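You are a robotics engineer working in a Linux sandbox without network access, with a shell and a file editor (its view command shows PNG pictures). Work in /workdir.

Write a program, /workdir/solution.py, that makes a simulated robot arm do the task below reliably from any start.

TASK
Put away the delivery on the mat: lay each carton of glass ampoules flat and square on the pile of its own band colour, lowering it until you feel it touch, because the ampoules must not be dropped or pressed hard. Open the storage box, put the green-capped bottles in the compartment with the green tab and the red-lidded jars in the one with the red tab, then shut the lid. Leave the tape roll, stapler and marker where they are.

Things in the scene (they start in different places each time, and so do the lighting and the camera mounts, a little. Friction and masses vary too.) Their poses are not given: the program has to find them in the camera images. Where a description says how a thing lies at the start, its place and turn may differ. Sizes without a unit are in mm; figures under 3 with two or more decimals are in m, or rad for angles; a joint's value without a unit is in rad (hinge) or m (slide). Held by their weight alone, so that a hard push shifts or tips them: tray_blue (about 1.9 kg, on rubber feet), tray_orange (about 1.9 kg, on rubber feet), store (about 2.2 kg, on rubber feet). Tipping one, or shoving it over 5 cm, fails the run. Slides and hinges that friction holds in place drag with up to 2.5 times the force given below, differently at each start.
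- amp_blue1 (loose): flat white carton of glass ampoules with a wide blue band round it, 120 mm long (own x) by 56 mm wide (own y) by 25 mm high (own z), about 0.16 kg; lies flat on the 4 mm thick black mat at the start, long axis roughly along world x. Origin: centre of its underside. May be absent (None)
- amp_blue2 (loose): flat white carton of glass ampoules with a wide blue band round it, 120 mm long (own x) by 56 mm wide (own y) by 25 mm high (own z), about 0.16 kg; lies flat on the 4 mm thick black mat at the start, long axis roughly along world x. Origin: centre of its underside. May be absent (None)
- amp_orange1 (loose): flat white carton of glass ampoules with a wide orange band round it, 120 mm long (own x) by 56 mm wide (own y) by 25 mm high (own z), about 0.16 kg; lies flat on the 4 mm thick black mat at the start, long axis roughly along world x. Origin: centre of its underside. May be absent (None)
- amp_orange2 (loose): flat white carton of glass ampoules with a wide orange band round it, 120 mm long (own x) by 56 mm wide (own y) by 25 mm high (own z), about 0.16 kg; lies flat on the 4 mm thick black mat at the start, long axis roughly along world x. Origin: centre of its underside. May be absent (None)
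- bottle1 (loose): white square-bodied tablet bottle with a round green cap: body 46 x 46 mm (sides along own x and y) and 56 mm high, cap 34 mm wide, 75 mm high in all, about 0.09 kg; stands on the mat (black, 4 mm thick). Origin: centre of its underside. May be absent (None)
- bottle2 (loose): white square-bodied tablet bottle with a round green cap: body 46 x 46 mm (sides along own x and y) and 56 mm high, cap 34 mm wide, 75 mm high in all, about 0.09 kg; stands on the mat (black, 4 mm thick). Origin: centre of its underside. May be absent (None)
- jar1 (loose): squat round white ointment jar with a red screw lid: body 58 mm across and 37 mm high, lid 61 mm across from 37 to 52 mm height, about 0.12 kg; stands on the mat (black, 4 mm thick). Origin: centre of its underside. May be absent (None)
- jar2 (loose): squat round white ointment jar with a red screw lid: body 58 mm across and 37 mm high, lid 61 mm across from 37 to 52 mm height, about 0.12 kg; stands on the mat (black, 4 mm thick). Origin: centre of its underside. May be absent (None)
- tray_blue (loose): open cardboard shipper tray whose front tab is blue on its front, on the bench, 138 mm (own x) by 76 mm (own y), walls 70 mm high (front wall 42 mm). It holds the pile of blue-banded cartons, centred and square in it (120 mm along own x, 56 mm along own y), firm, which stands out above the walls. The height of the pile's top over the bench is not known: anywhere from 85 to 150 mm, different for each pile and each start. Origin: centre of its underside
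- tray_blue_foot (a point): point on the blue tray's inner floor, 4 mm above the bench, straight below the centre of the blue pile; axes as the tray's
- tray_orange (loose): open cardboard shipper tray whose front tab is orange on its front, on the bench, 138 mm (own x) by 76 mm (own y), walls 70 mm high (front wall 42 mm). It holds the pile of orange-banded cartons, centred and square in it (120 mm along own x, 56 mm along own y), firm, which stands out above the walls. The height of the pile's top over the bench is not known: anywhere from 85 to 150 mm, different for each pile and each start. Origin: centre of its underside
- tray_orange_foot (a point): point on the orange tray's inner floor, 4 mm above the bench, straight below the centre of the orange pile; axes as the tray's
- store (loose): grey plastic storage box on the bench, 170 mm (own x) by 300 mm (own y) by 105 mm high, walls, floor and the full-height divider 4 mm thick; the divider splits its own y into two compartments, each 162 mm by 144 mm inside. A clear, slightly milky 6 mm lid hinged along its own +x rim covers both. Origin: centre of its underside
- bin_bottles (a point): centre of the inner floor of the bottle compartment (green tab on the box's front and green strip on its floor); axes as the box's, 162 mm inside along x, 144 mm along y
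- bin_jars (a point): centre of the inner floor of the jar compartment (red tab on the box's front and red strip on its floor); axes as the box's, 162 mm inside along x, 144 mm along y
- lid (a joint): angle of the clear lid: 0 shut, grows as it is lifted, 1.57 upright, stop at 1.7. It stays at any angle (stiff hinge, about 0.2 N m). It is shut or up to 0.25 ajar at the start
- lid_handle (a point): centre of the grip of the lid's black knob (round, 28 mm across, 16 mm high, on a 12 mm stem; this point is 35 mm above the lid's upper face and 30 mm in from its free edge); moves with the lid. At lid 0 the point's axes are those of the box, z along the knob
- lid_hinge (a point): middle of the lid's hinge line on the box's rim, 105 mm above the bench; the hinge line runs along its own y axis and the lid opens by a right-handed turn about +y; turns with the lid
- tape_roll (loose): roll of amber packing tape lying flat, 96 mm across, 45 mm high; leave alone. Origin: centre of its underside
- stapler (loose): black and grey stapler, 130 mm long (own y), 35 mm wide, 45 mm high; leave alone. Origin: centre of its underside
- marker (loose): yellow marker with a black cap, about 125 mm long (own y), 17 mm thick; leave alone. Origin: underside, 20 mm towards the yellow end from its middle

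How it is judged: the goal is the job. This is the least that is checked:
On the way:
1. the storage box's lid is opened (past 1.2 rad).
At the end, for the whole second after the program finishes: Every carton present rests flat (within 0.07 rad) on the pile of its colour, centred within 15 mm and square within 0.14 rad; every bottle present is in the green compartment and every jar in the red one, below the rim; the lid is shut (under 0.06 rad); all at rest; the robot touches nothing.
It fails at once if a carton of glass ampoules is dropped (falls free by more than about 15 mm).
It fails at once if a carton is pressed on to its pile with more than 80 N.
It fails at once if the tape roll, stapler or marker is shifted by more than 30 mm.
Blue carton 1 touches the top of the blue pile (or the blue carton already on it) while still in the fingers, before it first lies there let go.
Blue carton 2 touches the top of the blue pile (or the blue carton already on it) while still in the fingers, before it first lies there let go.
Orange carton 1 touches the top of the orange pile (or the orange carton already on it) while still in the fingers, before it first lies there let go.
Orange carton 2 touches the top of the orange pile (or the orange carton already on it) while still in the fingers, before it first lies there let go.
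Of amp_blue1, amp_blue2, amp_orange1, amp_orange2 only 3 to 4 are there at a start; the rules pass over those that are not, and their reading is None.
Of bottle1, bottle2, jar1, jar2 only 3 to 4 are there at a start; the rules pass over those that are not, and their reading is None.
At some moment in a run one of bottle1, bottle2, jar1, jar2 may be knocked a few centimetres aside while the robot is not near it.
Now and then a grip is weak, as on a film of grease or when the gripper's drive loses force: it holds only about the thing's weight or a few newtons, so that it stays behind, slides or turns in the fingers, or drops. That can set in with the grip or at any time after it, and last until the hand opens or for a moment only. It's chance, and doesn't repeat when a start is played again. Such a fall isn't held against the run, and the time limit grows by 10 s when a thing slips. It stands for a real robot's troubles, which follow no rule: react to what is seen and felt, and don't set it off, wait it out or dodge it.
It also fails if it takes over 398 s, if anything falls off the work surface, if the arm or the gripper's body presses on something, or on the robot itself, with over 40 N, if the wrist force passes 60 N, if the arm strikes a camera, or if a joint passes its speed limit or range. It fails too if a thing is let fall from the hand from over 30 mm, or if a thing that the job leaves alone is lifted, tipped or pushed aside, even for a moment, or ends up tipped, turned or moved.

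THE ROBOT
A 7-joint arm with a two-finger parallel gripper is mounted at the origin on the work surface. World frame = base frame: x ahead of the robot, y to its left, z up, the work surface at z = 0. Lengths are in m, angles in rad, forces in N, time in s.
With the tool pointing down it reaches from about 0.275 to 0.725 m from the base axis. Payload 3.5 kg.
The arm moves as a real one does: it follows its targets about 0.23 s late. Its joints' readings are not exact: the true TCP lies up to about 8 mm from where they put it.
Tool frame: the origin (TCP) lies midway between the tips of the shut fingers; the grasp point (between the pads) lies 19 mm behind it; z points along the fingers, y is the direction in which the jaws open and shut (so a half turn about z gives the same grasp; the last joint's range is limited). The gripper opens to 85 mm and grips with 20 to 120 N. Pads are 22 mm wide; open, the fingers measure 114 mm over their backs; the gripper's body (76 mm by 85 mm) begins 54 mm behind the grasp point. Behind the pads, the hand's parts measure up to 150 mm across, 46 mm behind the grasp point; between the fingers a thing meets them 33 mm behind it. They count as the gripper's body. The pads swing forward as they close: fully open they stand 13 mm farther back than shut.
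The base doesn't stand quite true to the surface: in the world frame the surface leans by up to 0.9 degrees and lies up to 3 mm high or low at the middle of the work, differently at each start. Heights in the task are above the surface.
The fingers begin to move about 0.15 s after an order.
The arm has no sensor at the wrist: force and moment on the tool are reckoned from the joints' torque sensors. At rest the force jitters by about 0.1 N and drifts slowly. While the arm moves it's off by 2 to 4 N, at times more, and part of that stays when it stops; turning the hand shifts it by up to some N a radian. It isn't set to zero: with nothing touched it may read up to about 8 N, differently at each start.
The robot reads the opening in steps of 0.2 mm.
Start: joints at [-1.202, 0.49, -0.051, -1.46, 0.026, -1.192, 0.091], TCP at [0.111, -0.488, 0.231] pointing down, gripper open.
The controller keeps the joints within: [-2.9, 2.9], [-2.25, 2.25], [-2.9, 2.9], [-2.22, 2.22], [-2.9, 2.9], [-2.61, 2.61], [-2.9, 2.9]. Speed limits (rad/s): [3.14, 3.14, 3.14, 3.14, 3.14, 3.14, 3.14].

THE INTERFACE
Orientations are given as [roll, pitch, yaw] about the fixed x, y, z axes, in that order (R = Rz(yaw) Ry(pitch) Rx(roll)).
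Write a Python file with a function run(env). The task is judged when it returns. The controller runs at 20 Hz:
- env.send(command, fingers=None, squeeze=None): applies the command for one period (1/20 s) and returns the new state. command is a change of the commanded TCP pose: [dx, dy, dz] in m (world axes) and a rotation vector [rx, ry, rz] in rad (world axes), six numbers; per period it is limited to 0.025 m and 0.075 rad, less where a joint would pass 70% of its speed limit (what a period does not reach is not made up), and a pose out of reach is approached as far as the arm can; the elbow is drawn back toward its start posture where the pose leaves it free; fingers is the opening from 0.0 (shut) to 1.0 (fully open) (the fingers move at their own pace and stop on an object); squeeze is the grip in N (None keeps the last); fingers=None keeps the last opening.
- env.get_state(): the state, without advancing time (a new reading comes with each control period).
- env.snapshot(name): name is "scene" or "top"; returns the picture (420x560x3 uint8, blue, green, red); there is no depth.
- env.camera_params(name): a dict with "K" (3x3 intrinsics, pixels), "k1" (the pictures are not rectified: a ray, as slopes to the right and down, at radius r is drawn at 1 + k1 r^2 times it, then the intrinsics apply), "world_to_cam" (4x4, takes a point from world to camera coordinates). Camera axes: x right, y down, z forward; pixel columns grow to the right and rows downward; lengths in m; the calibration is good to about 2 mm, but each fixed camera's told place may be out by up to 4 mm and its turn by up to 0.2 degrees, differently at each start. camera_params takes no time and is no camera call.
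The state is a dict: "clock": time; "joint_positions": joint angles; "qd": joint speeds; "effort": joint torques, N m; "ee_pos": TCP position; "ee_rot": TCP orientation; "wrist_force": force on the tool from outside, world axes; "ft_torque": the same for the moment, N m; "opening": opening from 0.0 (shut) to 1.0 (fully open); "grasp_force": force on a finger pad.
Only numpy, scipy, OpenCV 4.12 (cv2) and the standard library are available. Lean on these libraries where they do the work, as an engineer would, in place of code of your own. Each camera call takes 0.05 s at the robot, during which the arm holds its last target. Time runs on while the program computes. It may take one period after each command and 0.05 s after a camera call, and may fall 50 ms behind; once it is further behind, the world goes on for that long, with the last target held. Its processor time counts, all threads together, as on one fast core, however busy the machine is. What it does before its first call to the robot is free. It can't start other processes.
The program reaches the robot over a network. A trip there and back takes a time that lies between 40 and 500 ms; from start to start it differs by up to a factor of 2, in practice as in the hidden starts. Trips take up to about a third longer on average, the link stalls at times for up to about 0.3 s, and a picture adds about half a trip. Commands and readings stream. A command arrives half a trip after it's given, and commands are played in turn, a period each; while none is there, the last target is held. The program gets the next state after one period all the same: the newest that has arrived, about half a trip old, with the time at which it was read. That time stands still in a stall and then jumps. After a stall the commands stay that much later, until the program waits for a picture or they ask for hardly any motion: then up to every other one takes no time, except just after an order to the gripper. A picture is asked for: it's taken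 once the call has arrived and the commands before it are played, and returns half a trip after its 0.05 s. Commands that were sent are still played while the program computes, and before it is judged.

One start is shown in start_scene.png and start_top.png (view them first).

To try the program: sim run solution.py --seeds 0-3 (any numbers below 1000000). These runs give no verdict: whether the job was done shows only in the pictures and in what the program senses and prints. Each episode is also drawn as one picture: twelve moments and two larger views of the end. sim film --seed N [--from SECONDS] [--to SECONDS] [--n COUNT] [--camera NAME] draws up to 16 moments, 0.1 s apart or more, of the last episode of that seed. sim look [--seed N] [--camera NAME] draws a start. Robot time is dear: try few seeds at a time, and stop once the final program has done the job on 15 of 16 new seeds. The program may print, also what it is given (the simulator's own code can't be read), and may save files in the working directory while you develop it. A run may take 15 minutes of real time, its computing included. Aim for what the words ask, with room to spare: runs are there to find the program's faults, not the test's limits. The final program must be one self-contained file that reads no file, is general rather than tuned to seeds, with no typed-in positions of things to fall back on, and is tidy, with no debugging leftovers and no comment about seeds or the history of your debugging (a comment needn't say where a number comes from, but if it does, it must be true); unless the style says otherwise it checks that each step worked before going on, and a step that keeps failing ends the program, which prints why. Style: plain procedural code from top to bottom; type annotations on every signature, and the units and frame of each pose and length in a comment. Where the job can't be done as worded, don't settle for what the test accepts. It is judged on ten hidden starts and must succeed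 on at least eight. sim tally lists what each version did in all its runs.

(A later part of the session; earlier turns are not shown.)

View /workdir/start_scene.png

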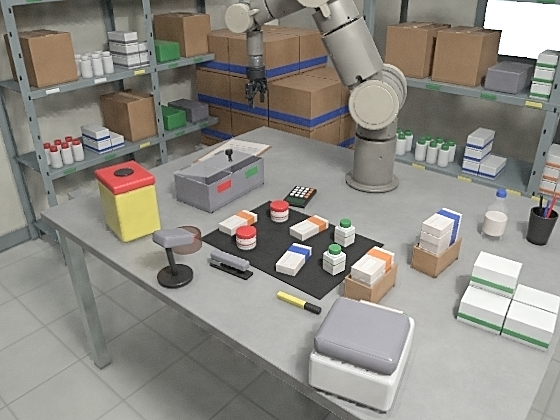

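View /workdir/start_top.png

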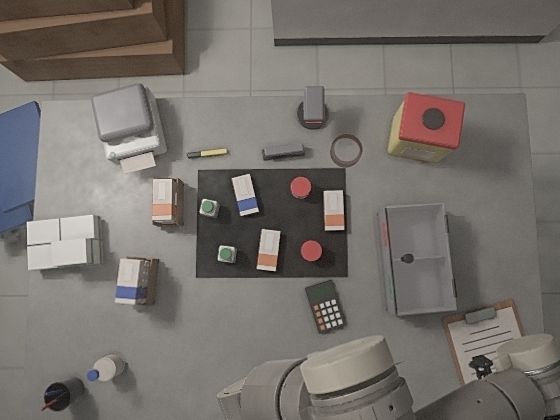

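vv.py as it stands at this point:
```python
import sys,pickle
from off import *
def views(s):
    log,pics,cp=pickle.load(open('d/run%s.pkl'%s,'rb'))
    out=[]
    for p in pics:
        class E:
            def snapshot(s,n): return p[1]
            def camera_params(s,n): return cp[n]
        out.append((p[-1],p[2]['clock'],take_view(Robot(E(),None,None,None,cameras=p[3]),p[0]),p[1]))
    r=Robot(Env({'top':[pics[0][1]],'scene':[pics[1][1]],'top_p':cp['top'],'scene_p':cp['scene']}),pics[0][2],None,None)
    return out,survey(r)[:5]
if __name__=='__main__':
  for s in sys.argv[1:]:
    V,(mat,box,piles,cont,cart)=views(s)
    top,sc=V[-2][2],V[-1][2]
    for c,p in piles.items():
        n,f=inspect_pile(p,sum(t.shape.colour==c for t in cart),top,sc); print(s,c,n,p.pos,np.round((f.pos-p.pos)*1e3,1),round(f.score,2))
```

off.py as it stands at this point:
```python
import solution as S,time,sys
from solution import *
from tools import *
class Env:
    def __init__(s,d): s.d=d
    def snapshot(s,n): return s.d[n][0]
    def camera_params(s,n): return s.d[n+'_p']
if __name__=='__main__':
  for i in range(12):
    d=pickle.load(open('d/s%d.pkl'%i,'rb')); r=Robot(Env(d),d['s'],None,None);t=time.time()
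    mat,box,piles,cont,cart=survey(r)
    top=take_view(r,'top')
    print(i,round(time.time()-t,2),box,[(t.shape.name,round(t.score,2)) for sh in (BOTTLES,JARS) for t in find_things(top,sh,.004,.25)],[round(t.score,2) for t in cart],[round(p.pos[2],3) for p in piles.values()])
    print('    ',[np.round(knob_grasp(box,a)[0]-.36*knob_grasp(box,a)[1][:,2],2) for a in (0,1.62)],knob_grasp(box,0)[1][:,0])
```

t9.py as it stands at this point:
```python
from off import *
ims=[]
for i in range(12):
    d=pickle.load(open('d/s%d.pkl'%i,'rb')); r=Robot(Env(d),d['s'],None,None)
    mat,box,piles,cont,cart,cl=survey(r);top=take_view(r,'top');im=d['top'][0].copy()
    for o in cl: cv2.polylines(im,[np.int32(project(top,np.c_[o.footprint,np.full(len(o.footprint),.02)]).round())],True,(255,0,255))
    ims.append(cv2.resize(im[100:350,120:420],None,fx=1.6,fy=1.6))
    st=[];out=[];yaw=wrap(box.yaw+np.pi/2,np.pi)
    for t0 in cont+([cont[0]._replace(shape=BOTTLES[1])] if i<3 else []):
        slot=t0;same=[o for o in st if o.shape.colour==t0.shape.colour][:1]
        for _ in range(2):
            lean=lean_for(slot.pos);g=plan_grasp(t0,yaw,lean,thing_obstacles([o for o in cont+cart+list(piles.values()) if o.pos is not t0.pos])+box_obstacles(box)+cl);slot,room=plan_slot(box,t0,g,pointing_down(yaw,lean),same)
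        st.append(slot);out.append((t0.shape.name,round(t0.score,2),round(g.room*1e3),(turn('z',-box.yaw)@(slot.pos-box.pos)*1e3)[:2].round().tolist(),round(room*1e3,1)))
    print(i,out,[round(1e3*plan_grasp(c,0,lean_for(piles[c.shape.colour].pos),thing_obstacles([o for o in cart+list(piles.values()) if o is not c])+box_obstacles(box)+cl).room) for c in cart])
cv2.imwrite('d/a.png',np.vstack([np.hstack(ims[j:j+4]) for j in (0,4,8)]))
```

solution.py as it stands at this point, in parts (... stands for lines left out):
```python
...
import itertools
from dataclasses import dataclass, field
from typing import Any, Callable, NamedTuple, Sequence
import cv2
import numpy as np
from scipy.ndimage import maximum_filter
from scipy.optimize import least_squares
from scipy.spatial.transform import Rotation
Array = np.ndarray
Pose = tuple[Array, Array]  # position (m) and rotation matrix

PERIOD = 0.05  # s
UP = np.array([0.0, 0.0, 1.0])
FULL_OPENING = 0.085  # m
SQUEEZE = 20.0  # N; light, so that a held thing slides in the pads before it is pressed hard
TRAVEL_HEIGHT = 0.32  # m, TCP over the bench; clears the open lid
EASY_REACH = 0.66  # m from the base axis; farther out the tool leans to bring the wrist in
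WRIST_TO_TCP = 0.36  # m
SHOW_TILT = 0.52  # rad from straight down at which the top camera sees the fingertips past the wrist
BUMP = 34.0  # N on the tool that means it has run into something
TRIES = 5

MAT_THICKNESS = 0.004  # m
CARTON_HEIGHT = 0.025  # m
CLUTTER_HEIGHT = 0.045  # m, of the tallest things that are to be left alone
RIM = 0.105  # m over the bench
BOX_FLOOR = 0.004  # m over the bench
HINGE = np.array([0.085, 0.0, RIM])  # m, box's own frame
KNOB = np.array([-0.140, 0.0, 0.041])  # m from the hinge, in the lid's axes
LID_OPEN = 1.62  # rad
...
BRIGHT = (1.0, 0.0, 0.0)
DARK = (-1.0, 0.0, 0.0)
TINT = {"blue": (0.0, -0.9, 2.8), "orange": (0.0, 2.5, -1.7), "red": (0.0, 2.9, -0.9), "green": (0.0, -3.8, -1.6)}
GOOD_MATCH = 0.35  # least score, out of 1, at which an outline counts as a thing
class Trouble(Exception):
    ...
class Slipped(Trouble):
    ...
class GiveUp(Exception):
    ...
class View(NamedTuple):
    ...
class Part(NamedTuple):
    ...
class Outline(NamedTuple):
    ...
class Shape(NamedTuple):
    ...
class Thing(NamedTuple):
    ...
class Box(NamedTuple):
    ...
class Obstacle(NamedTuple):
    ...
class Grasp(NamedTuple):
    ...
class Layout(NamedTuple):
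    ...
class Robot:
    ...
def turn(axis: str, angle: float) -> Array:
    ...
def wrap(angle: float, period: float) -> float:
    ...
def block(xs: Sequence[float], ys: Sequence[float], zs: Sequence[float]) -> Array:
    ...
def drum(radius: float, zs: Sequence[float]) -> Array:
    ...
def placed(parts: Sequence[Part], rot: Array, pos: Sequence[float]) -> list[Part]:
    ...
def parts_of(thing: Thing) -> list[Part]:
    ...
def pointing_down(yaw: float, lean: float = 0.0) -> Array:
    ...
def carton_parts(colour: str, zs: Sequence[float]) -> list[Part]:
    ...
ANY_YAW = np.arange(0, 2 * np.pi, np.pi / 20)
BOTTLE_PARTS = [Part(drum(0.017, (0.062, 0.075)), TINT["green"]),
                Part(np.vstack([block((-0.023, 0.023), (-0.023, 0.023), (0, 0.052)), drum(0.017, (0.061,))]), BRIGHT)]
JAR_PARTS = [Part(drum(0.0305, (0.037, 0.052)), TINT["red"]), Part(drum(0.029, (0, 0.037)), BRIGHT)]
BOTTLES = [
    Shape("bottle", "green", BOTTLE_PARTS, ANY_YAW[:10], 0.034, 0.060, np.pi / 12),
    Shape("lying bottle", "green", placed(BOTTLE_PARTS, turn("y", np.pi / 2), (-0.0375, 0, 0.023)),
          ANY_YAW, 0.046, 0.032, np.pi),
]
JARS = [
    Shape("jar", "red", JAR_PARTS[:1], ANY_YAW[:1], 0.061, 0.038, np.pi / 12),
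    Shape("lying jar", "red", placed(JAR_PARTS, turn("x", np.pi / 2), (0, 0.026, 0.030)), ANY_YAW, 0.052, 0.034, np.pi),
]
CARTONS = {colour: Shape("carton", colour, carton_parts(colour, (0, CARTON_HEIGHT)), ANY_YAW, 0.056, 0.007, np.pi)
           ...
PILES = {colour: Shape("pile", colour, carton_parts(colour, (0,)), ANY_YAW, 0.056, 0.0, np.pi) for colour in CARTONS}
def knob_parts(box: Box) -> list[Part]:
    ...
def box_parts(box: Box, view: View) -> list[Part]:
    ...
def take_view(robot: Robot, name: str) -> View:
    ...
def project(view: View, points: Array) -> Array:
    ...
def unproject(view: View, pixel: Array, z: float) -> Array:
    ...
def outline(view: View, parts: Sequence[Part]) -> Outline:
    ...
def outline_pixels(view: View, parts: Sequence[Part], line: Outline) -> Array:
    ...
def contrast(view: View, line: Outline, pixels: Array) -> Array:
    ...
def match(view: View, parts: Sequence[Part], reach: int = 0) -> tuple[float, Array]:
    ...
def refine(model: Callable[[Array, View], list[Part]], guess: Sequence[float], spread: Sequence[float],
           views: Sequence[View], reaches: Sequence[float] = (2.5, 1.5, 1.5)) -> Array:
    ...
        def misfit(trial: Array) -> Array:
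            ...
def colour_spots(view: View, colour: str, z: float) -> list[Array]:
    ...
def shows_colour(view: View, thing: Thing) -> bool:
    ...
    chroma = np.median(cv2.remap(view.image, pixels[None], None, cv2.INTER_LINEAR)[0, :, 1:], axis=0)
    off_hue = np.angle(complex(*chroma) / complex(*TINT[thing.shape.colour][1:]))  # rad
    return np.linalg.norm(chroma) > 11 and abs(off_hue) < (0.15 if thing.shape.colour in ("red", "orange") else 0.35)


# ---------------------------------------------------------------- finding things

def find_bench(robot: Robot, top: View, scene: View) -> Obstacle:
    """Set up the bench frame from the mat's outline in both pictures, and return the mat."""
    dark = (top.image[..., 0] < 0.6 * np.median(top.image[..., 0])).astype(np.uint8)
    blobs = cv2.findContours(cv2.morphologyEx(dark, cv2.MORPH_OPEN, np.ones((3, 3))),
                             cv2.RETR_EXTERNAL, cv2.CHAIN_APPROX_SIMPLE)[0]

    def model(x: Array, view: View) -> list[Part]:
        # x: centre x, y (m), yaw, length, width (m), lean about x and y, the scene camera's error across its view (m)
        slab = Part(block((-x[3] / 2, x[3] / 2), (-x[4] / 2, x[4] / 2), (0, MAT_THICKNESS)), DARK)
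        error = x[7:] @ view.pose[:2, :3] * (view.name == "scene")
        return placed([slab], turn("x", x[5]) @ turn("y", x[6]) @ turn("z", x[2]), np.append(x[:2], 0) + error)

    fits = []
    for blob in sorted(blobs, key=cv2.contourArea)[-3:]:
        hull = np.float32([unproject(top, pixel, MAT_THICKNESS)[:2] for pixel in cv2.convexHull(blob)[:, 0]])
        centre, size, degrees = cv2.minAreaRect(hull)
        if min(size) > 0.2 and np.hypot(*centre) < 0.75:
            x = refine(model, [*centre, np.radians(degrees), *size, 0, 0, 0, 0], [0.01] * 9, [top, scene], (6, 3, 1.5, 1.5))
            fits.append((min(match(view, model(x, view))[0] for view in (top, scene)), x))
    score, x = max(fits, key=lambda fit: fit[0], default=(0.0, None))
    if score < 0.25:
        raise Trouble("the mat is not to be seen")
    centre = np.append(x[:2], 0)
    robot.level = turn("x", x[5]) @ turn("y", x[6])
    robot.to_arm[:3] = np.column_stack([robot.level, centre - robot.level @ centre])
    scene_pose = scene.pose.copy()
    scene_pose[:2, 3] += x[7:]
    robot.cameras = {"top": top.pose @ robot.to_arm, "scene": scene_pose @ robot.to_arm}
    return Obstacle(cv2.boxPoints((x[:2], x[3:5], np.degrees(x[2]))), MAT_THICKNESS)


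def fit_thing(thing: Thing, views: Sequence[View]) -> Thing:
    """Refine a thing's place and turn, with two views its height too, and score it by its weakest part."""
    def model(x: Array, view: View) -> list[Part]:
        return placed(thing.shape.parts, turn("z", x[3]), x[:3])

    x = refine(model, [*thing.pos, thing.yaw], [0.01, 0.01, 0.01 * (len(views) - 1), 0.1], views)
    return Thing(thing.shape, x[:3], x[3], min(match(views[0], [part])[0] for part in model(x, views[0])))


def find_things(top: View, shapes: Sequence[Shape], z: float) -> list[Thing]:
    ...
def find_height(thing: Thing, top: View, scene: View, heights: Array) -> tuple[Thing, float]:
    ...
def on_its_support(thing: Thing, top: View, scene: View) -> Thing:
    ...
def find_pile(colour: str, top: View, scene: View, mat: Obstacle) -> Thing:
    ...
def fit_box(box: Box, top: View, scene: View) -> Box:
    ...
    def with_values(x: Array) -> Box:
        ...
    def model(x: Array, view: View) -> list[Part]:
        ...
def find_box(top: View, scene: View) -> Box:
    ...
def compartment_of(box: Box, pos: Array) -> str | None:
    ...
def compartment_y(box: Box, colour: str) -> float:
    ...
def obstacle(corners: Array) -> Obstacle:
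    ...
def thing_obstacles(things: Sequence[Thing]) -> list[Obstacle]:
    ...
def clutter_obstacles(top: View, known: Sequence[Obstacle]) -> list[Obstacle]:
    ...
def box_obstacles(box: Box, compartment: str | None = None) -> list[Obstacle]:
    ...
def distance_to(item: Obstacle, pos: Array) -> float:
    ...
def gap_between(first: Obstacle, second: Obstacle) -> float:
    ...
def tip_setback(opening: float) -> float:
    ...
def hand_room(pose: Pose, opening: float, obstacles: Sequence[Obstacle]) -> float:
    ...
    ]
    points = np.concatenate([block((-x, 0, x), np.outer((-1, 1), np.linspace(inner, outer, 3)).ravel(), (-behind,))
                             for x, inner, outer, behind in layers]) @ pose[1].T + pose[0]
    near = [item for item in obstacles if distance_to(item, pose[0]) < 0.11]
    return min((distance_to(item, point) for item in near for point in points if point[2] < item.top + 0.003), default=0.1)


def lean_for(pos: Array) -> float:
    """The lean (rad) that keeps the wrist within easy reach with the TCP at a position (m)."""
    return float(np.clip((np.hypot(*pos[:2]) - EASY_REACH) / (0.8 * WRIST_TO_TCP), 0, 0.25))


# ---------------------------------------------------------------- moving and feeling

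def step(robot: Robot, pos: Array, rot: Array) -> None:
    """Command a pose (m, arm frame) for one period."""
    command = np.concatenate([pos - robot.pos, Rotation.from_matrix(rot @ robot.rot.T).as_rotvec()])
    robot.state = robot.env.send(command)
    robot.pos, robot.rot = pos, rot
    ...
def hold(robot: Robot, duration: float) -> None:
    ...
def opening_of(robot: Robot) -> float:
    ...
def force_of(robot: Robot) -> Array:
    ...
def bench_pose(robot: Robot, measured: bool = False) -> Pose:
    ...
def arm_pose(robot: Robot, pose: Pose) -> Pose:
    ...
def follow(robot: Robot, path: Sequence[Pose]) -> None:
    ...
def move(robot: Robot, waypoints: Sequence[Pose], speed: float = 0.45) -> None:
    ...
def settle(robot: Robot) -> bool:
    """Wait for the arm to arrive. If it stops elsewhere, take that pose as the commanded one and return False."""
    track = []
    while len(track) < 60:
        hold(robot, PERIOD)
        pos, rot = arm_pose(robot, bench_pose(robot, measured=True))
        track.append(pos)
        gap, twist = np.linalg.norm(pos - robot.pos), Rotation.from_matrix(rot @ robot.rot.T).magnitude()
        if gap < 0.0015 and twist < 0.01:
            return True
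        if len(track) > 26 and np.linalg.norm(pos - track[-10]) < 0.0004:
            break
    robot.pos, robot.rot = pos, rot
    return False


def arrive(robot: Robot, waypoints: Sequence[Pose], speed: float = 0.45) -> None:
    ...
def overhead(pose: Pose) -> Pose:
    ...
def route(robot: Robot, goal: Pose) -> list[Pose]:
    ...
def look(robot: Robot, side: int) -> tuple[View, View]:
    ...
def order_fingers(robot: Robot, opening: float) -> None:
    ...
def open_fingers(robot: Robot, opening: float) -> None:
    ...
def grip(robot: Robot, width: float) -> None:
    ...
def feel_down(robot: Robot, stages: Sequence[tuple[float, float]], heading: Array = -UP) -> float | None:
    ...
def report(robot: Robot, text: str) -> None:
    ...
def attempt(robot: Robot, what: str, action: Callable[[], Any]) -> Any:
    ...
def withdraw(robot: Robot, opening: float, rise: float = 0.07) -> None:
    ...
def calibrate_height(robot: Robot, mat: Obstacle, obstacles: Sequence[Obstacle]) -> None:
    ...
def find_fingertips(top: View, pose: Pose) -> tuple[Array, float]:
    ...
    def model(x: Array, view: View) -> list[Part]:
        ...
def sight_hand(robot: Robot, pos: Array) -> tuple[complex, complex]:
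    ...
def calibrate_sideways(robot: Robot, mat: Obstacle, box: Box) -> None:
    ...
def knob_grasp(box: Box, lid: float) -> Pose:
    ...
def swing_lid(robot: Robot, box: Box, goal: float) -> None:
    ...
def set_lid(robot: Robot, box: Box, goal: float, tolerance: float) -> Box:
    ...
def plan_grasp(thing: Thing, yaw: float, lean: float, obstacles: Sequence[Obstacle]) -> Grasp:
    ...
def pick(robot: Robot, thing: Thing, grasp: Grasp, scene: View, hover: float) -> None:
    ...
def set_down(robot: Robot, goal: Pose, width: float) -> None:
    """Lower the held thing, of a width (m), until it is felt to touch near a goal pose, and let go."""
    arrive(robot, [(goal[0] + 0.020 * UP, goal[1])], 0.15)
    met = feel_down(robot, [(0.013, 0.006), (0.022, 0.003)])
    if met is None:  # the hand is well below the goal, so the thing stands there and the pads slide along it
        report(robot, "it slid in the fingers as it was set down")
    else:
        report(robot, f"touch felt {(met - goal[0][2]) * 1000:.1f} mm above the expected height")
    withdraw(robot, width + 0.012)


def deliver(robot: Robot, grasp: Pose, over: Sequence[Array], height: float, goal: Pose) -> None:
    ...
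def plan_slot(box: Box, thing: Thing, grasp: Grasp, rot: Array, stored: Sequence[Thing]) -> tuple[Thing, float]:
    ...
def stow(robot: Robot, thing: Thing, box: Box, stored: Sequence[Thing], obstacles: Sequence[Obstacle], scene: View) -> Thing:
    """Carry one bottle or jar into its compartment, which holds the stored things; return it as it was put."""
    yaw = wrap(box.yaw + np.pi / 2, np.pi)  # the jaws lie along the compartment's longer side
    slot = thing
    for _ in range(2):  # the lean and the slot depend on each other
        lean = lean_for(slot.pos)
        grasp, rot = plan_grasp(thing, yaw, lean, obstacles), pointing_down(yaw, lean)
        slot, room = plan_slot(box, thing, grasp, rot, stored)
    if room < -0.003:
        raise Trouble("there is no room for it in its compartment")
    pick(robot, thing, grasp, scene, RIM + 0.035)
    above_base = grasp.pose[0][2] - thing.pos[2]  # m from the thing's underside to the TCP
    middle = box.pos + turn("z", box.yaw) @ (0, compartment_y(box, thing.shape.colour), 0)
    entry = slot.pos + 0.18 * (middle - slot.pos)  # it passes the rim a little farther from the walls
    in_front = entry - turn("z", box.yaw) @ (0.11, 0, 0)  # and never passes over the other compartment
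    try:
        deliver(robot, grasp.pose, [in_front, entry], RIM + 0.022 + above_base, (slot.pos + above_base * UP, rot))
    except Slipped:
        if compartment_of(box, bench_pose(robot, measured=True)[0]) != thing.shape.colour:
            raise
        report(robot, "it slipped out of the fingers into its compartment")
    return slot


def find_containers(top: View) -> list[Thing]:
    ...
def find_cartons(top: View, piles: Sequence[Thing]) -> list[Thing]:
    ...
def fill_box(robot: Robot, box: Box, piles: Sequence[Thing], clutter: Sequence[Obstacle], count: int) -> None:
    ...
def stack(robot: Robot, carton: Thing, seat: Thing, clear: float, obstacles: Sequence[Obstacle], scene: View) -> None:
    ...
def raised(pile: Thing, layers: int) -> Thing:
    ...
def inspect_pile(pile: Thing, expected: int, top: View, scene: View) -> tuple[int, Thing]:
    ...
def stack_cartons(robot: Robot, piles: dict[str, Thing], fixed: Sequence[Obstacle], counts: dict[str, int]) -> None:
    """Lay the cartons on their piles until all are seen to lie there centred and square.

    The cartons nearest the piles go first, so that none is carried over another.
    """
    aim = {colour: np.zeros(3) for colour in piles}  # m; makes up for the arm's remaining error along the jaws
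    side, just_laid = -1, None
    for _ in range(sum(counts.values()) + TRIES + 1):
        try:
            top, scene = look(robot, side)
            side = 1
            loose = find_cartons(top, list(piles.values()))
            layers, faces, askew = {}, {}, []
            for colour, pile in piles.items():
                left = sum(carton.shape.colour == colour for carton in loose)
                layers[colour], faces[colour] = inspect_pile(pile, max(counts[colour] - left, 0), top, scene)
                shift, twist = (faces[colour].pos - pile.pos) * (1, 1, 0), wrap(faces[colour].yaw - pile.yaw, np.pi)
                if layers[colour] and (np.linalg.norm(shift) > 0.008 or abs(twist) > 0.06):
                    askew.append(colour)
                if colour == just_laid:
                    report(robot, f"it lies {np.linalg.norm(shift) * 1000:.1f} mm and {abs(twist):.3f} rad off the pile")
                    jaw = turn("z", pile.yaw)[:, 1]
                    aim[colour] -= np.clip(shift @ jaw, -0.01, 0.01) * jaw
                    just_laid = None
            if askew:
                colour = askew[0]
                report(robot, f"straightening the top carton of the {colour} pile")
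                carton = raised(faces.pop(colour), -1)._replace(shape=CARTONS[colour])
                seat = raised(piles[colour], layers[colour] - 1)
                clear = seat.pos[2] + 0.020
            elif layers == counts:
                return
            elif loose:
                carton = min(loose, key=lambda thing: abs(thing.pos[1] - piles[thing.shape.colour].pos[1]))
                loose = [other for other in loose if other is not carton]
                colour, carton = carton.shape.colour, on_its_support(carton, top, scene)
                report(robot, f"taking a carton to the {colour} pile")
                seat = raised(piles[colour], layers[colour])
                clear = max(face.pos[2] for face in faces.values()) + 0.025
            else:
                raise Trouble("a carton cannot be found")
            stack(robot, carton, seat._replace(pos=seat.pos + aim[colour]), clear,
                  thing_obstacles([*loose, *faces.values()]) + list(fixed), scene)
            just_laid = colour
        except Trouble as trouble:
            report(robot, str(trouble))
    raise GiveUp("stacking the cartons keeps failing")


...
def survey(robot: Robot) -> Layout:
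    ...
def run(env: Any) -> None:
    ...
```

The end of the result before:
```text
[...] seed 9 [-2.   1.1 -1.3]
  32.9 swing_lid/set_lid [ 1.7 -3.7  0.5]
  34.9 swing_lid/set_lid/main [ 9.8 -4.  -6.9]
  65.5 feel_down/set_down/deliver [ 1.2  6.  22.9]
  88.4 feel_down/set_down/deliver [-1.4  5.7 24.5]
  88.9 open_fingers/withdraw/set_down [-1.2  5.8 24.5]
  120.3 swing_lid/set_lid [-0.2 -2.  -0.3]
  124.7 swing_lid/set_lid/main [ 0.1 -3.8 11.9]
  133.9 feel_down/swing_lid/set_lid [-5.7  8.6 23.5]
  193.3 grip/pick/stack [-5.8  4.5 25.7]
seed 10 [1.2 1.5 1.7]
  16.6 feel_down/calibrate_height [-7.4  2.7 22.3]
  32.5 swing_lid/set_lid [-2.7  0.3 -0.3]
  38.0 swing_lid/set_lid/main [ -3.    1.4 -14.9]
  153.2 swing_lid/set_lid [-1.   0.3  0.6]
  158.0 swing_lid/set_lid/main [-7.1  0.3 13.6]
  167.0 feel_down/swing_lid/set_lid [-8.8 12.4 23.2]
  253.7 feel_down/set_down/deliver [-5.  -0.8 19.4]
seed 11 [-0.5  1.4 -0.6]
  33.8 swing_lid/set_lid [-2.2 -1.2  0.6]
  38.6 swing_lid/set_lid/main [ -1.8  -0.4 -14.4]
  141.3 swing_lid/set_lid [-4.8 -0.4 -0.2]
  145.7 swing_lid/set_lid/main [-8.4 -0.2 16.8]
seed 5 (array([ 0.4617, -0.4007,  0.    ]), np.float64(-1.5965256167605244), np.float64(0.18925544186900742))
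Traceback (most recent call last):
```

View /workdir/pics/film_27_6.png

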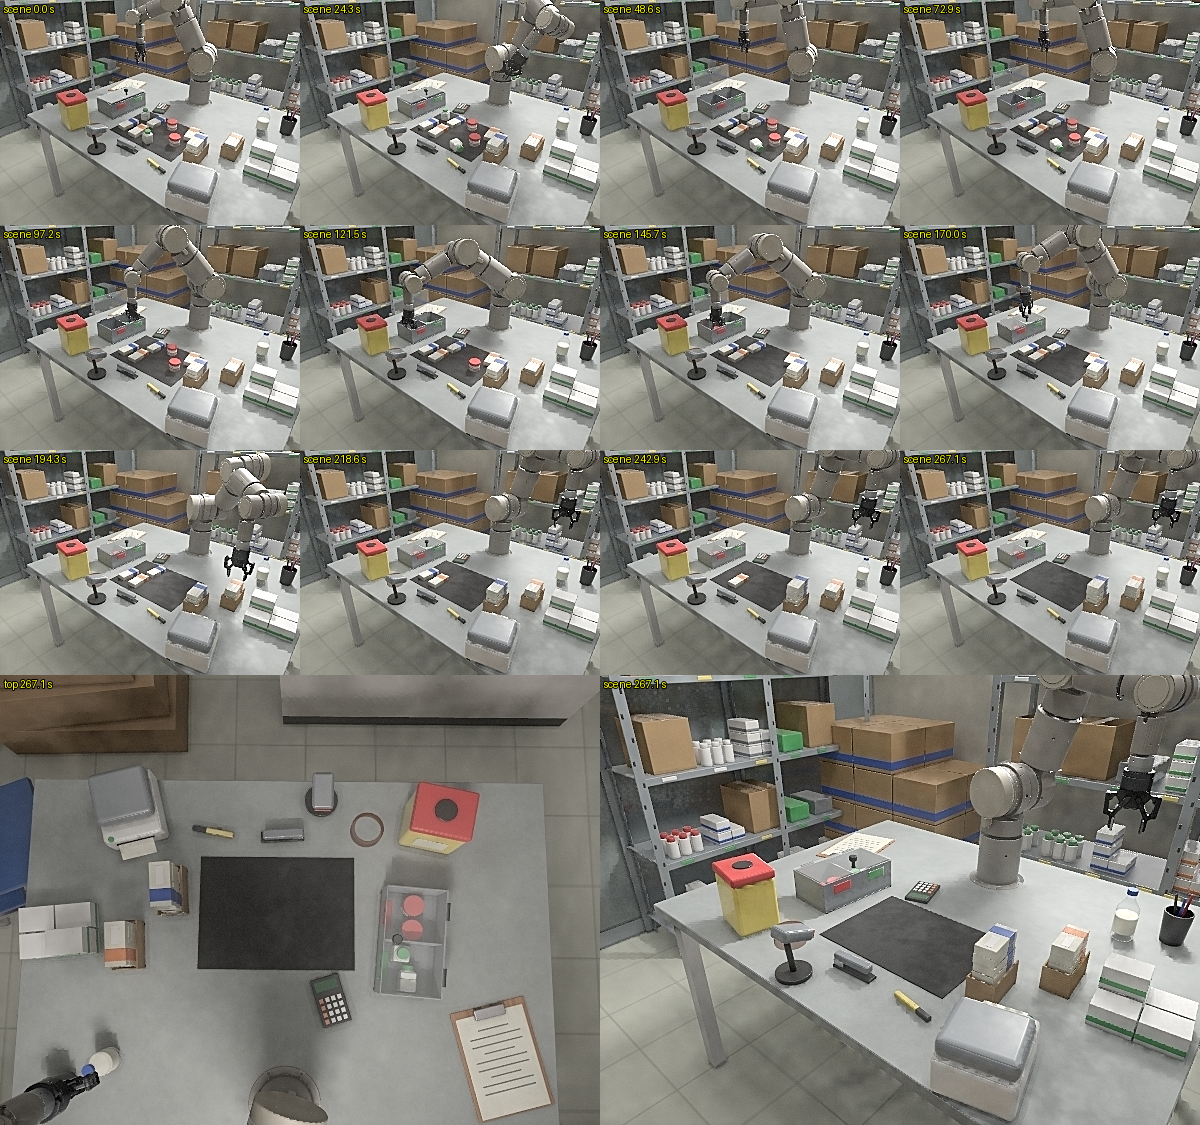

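```bash
cd /workdir; cat > t11.py <<'E'
from vv import *
V,(mat,box,piles,cont,cart)=views(6)
L=[v for v in V if v[0]=='look'];a,b=L[0],L[1]
def grid(v,raw,bx,f=6):
    return draw(S,raw,v,[[Part(block((.38,.50),(.52,.62),(z,)),DARK)] for z in (0,.065,.13)],bx,f)
cv2.imwrite('d/a.png',np.hstack([grid(a[2],a[3],(10,180,150,300)),grid(b[2],b[3],(420,225,560,345))]))
print(piles)if 0 else print([p.pos for p in piles.values()])
for s in (5,7,8,9,10,11):
    V,(mat,box,piles,cont,cart)=views(s);L=[v for v in V if v[0]=='look'];bb=fit_box(box,L[0][2],L[1][2]);b2=fit_box(box,L[-2][2],L[-1][2]);print(s,(bb.pos-box.pos)*1e3,(b2.pos-box.pos)*1e3)
E
python3 t11.py
```

View /workdir/d/a.png

```text
[array([0.5987, 0.3321, 0.1134]), array([0.4392, 0.4534, 0.0851])]
5 [1.3607 0.6051 0.    ] [2.2526 1.8096 0.    ]
7 [-2.0831 -0.6256  0.    ] [-0.6214  1.2296  0.    ]
8 [0.0455 0.0958 0.    ] [0.4681 0.7721 0.    ]
9 [-1.2848 -0.9213  0.    ] [-1.5432  0.781   0.    ]
10 [ 0.4553 -0.6762  0.    ] [0.888  1.2582 0.    ]
11 [-2.6085 -1.9995  0.    ] [-0.871   1.3097  0.    ]
```

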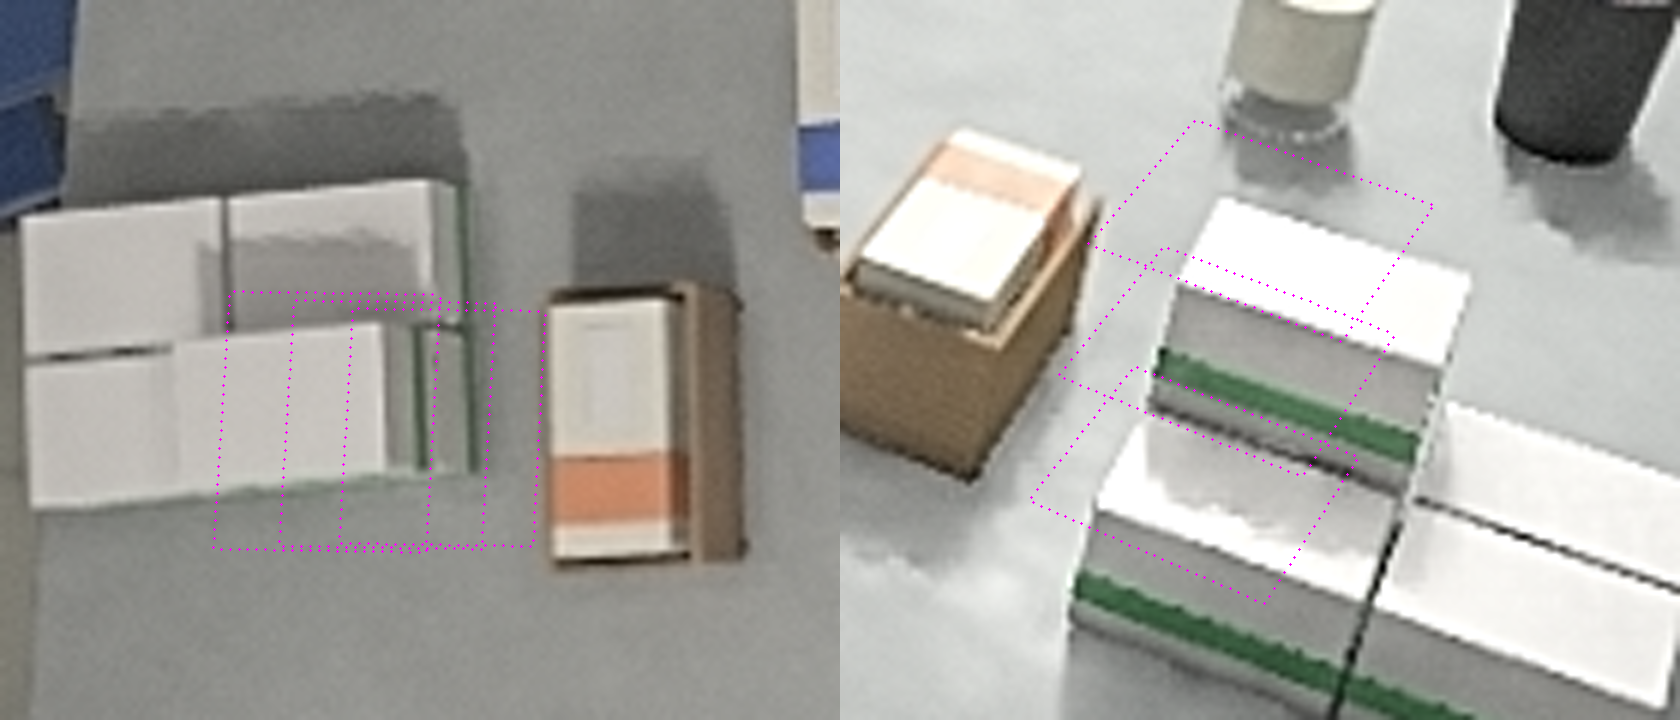

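```bash
cd /workdir; python3 - <<'E'
exec(open('ed.py').read())
between("def find_bench(","    def model(x: Array, view: View) -> list[Part]:\n        # x: centre",'''def dark_rectangles(top: View) -> list[tuple[float, ...]]:
    """Guesses at the mat from the large dark patches: centre x, y (m), yaw (rad), length and width (m)."""
    light, guesses = top.image[..., 0], []
    for share in (0.45, 0.6, 0.75):
        dark = cv2.morphologyEx((light < share * np.median(light)).astype(np.uint8), cv2.MORPH_OPEN, np.ones((2, 2)))
        cv2.drawContours(dark, cv2.findContours(dark, cv2.RETR_EXTERNAL, cv2.CHAIN_APPROX_SIMPLE)[0], -1, 1, cv2.FILLED)
        for size in (3, 17):  # pixels; the larger cuts off shadows and neighbours
            patches = cv2.morphologyEx(dark, cv2.MORPH_OPEN, np.ones((size, size)))
            for blob in cv2.findContours(patches, cv2.RETR_EXTERNAL, cv2.CHAIN_APPROX_SIMPLE)[0]:
                hull = np.float32([unproject(top, pixel, MAT_THICKNESS)[:2] for pixel in cv2.convexHull(blob)[:, 0]])
                centre, sides, degrees = cv2.minAreaRect(hull)
                if min(sides) > 0.2 and centre[0] > 0.25 and np.hypot(*centre) < 0.75:
                    guesses.append((*centre, np.radians(degrees), *sides))
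    return guesses


def find_bench(robot: Robot, top: View, scene: View) -> Obstacle:
    """Set up the bench frame from the mat's outline in both pictures, and return the mat."""
''')
between("    fits = []\n    for blob","    centre = np.append(x[:2], 0)\n    robot.level",'''    fits = [refine(model, [*guess, 0, 0, 0, 0], [0.01] * 9, [top, scene], (6, 3, 1.5, 1.5)) for guess in dark_rectangles(top)]
    scores = [np.mean([match(view, model(x, view))[0] for view in (top, scene)]) for x in fits]
    if max(scores, default=0.0) < GOOD_MATCH:
        raise Trouble("the mat is not to be seen")
    x = fits[int(np.argmax(scores))]
''')
rep('''        track.append(pos)
''','''        if np.linalg.norm(force_of(robot)) > BUMP:
            step(robot, pos + 0.004 * UP, rot)
            hold(robot, 0.6)
            raise Trouble("the hand ran into something")
        track.append(pos)
''')
rep("goal[0] + 0.020 * UP","goal[0] + 0.022 * UP");rep("[(0.013, 0.006), (0.022, 0.003)]","[(0.015, 0.006), (0.021, 0.003)]")
rep("seat.pos[2] + 0.020","seat.pos[2] + 0.022")
between("def lean_for(","# ---------------------------------------------------------------- moving",'''def lean_for(pos: Array, reach: float = EASY_REACH) -> float:
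    """The lean (rad) that keeps the wrist within a reach (m) of the base axis with the TCP at a position (m)."""
    return float(np.clip((np.hypot(*pos[:2]) - reach) / (0.8 * WRIST_TO_TCP), 0, 0.25))


''')
rep("        lean = lean_for(slot.pos)\n","        lean = max(lean_for(slot.pos), lean_for(thing.pos, FAR_REACH))\n")
rep("WRIST_TO_TCP = ","FAR_REACH = 0.705  # m; the same where a lean would cost room in the box\nWRIST_TO_TCP = ")
rep("    side, just_laid = -1, None\n","    laid = {colour: 0 for colour in piles}  # cartons lowered by feel; one that fell on to its pile is laid again\n    side, just_laid = -1, None\n")
rep("if layers[colour] and (np.linalg.norm(shift) > 0.008 or abs(twist) > 0.06):","if layers[colour] and (np.linalg.norm(shift) > 0.008 or abs(twist) > 0.06 or layers[colour] > laid[colour]):")
rep("seat = raised(piles[colour], layers[colour] - 1)\n","layers[colour] -= 1\n                seat = raised(piles[colour], layers[colour])\n")
rep("            just_laid = colour\n","            just_laid, laid[colour] = colour, layers[colour] + 1\n")
save()
E
mkdir -p d/lk; for s in $(seq 100 139); do f=$(sim look --seed $s --camera top | awk '{print $2}'); mv $f d/lk/t$s.png; done
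cat > t12.py <<'E'
from off import *
d=pickle.load(open('d/s0.pkl','rb'));S.GOOD_MATCH=.25
for s in range(100,140):
    d['top']=[cv2.imread('d/lk/t%d.png'%s)];top=take_view(Robot(Env(d),0,0,0),'top')
    g=dark_rectangles(top);ok=[abs(min(x[3:])-.335)<.015 and abs(max(x[3:])-.46)<.02 for x in g]
    P=[t for c in PILES for t in find_things(top,[PILES[c]],.12)];cy=g[ok.index(True)][1] if any(ok) else 0
    P=[p for p in P if p.pos[1]>cy+.25]
    print(s,''.join('.x'[not o] for o in ok),[round(t.score,2) for t in find_containers(top)],[round(t.score,2) for t in find_cartons(top,P)],[round(t.score,2) for t in P])
E
python3 t12.py; python3 t9.py | cut -c1-60
```

```text
100 xx.. [0.57, 0.57, 0.65] [0.57, 0.57, 0.62, 0.62] [0.58, 0.58]
101 ....x. [0.57, 0.55, 0.68] [0.6, 0.59, 0.65, 0.6, 0.29] [0.58, 0.53]
102 .... [0.53, 0.5, 0.59, 0.59] [0.53, 0.53, 0.58] [0.51, 0.54]
103 xx..xx [0.61, 0.54, 0.68, 0.58] [0.59, 0.59, 0.63, 0.59] [0.6, 0.6]
104 ...... [0.53, 0.67, 0.67] [0.6, 0.59, 0.63, 0.62] [0.6, 0.54]
105 .x..x.. [0.55, 0.69, 0.69] [0.57, 0.56, 0.63, 0.62] [0.56, 0.59]
106 ...... [0.51, 0.5, 0.64, 0.61] [0.56, 0.54, 0.62] [0.44, 0.35]
107 ....x. [0.54, 0.65, 0.63] [0.58, 0.53, 0.63, 0.55] [0.59, 0.58]
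108 ....x. [0.54, 0.54, 0.68, 0.66] [0.61, 0.59, 0.61, 0.61] [0.58, 0.59]
109 ...... [0.49, 0.47, 0.67, 0.65] [0.56, 0.56, 0.62, 0.57] [0.55, 0.56]
110 ....xx [0.55, 0.53, 0.66, 0.65] [0.58, 0.61, 0.61] [0.56, 0.55]
111 ...... [0.54, 0.46, 0.67, 0.63] [0.56, 0.61, 0.6] [0.49, 0.56]
112 .x.... [0.56, 0.55, 0.66] [0.55, 0.54, 0.63, 0.62] [0.55, 0.58]
113 .x.... [0.54, 0.5, 0.64, 0.63] [0.53, 0.52, 0.62, 0.54] [0.57, 0.59]
114 .xx.xxxx [0.58, 0.56, 0.65, 0.65] [0.61, 0.61, 0.62, 0.62] [0.6, 0.57]
115 xx.... [0.57, 0.57, 0.63, 0.59] [0.61, 0.56, 0.62] [0.58, 0.57]
116 .x.. [0.53, 0.52, 0.66, 0.66] [0.58, 0.56, 0.6] [0.56, 0.6]
117 xx.... [0.58, 0.58, 0.63, 0.61, 0.28] [0.6, 0.6, 0.6] [0.54, 0.54]
118 xx.... [0.57, 0.56, 0.69, 0.69] [0.59, 0.63, 0.62] [0.58, 0.58]
119 ....x. [0.56, 0.55, 0.66, 0.65] [0.56, 0.51, 0.62, 0.6] [0.61, 0.58]
120 ...... [0.53, 0.64, 0.6] [0.6, 0.55, 0.6] [0.58, 0.57]
121 .... [0.59, 0.66, 0.65] [0.57, 0.55, 0.62, 0.62] [0.55, 0.6]
122 ..x.. [0.51, 0.51, 0.65, 0.65] [0.55, 0.61, 0.59] [0.58, 0.6]
123 xx..x.. [0.56, 0.7, 0.7] [0.59, 0.59, 0.62] [0.6, 0.6]
124 .x..xxxx [0.57, 0.57, 0.65, 0.65] [0.55, 0.62, 0.6] [0.53, 0.56]
125 .... [0.51, 0.49, 0.63, 0.63] [0.58, 0.55, 0.59, 0.59] [0.48, 0.54]
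126 ...... [0.53, 0.51, 0.65, 0.63] [0.55, 0.6, 0.6] [0.55, 0.54]
127 ...... [0.54, 0.54, 0.65] [0.55, 0.59, 0.59] [0.53, 0.56]
128 ...... [0.54, 0.51, 0.66] [0.54, 0.5, 0.58, 0.54] [0.57, 0.58]
129 ...... [0.51, 0.51, 0.63, 0.63] [0.58, 0.53, 0.62] [0.49, 0.54]
130 .x..x. [0.56, 0.56, 0.65, 0.65] [0.51, 0.63, 0.62] [0.51, 0.58]
131 ....x. [0.52, 0.47, 0.67, 0.67] [0.49, 0.62, 0.59] [0.54, 0.59]
132 ....x.. [0.57, 0.54, 0.65, 0.63] [0.59, 0.56, 0.6] [0.54, 0.44]
133 ..xx [0.55, 0.55, 0.63] [0.58, 0.62, 0.62] [0.55, 0.57]
134 ....xx [0.55, 0.55, 0.63, 0.63] [0.59, 0.62, 0.6] [0.5, 0.55]
135 .... [0.56, 0.55, 0.67, 0.67] [0.6, 0.59, 0.61, 0.6] [0.58, 0.57]
136 x..x. [0.57, 0.55, 0.69, 0.56] [0.56, 0.53, 0.62, 0.61] [0.52, 0.59]
137 .... [0.57, 0.63, 0.62] [0.56, 0.61, 0.6] [0.47, 0.57]
138 .xxx. [0.49, 0.47, 0.64, 0.64] [0.55, 0.54, 0.58, 0.57] [0.54, 0.58]
139 x..x. [0.56, 0.55, 0.65, 0.64] [0.58, 0.57, 0.6, 0.6] [0.55, 0.57]
0 [('bottle', 0.57, 100, [-25.0, -32.0], 7.0), ('bottle', 0.
1 [('bottle', 0.59, 44, [-25.0, -32.0], 7.0), ('bottle', 0.5
2 [('bottle', 0.56, 100, [-25.0, -32.0], 7.0), ('jar', 0.65,
3 [('bottle', 0.58, 71, [-25.0, -32.0], 7.0), ('bottle', 0.5
4 [('bottle', 0.56, 63, [-25.0, -32.0], 7.0), ('bottle', 0.5
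5 [('bottle', 0.59, 100, [-25.0, -32.0], 7.0), ('bottle', 0.
6 [('bottle', 0.56, 100, [-25.0, -32.0], 7.0), ('bottle', 0.
7 [('bottle', 0.59, 54, [-25.0, -32.0], 7.0), ('bottle', 0.5
8 [('bottle', 0.55, 100, [-25.0, -32.0], 7.0), ('jar', 0.65,
9 [('bottle', 0.6, 96, [-25.0, -32.0], 7.0), ('bottle', 0.59
10 [('bottle', 0.54, 100, [-25.0, -32.0], 7.0), ('bottle', 0
11 [('bottle', 0.56, 51, [-25.0, -32.0], 7.0), ('bottle', 0.
```

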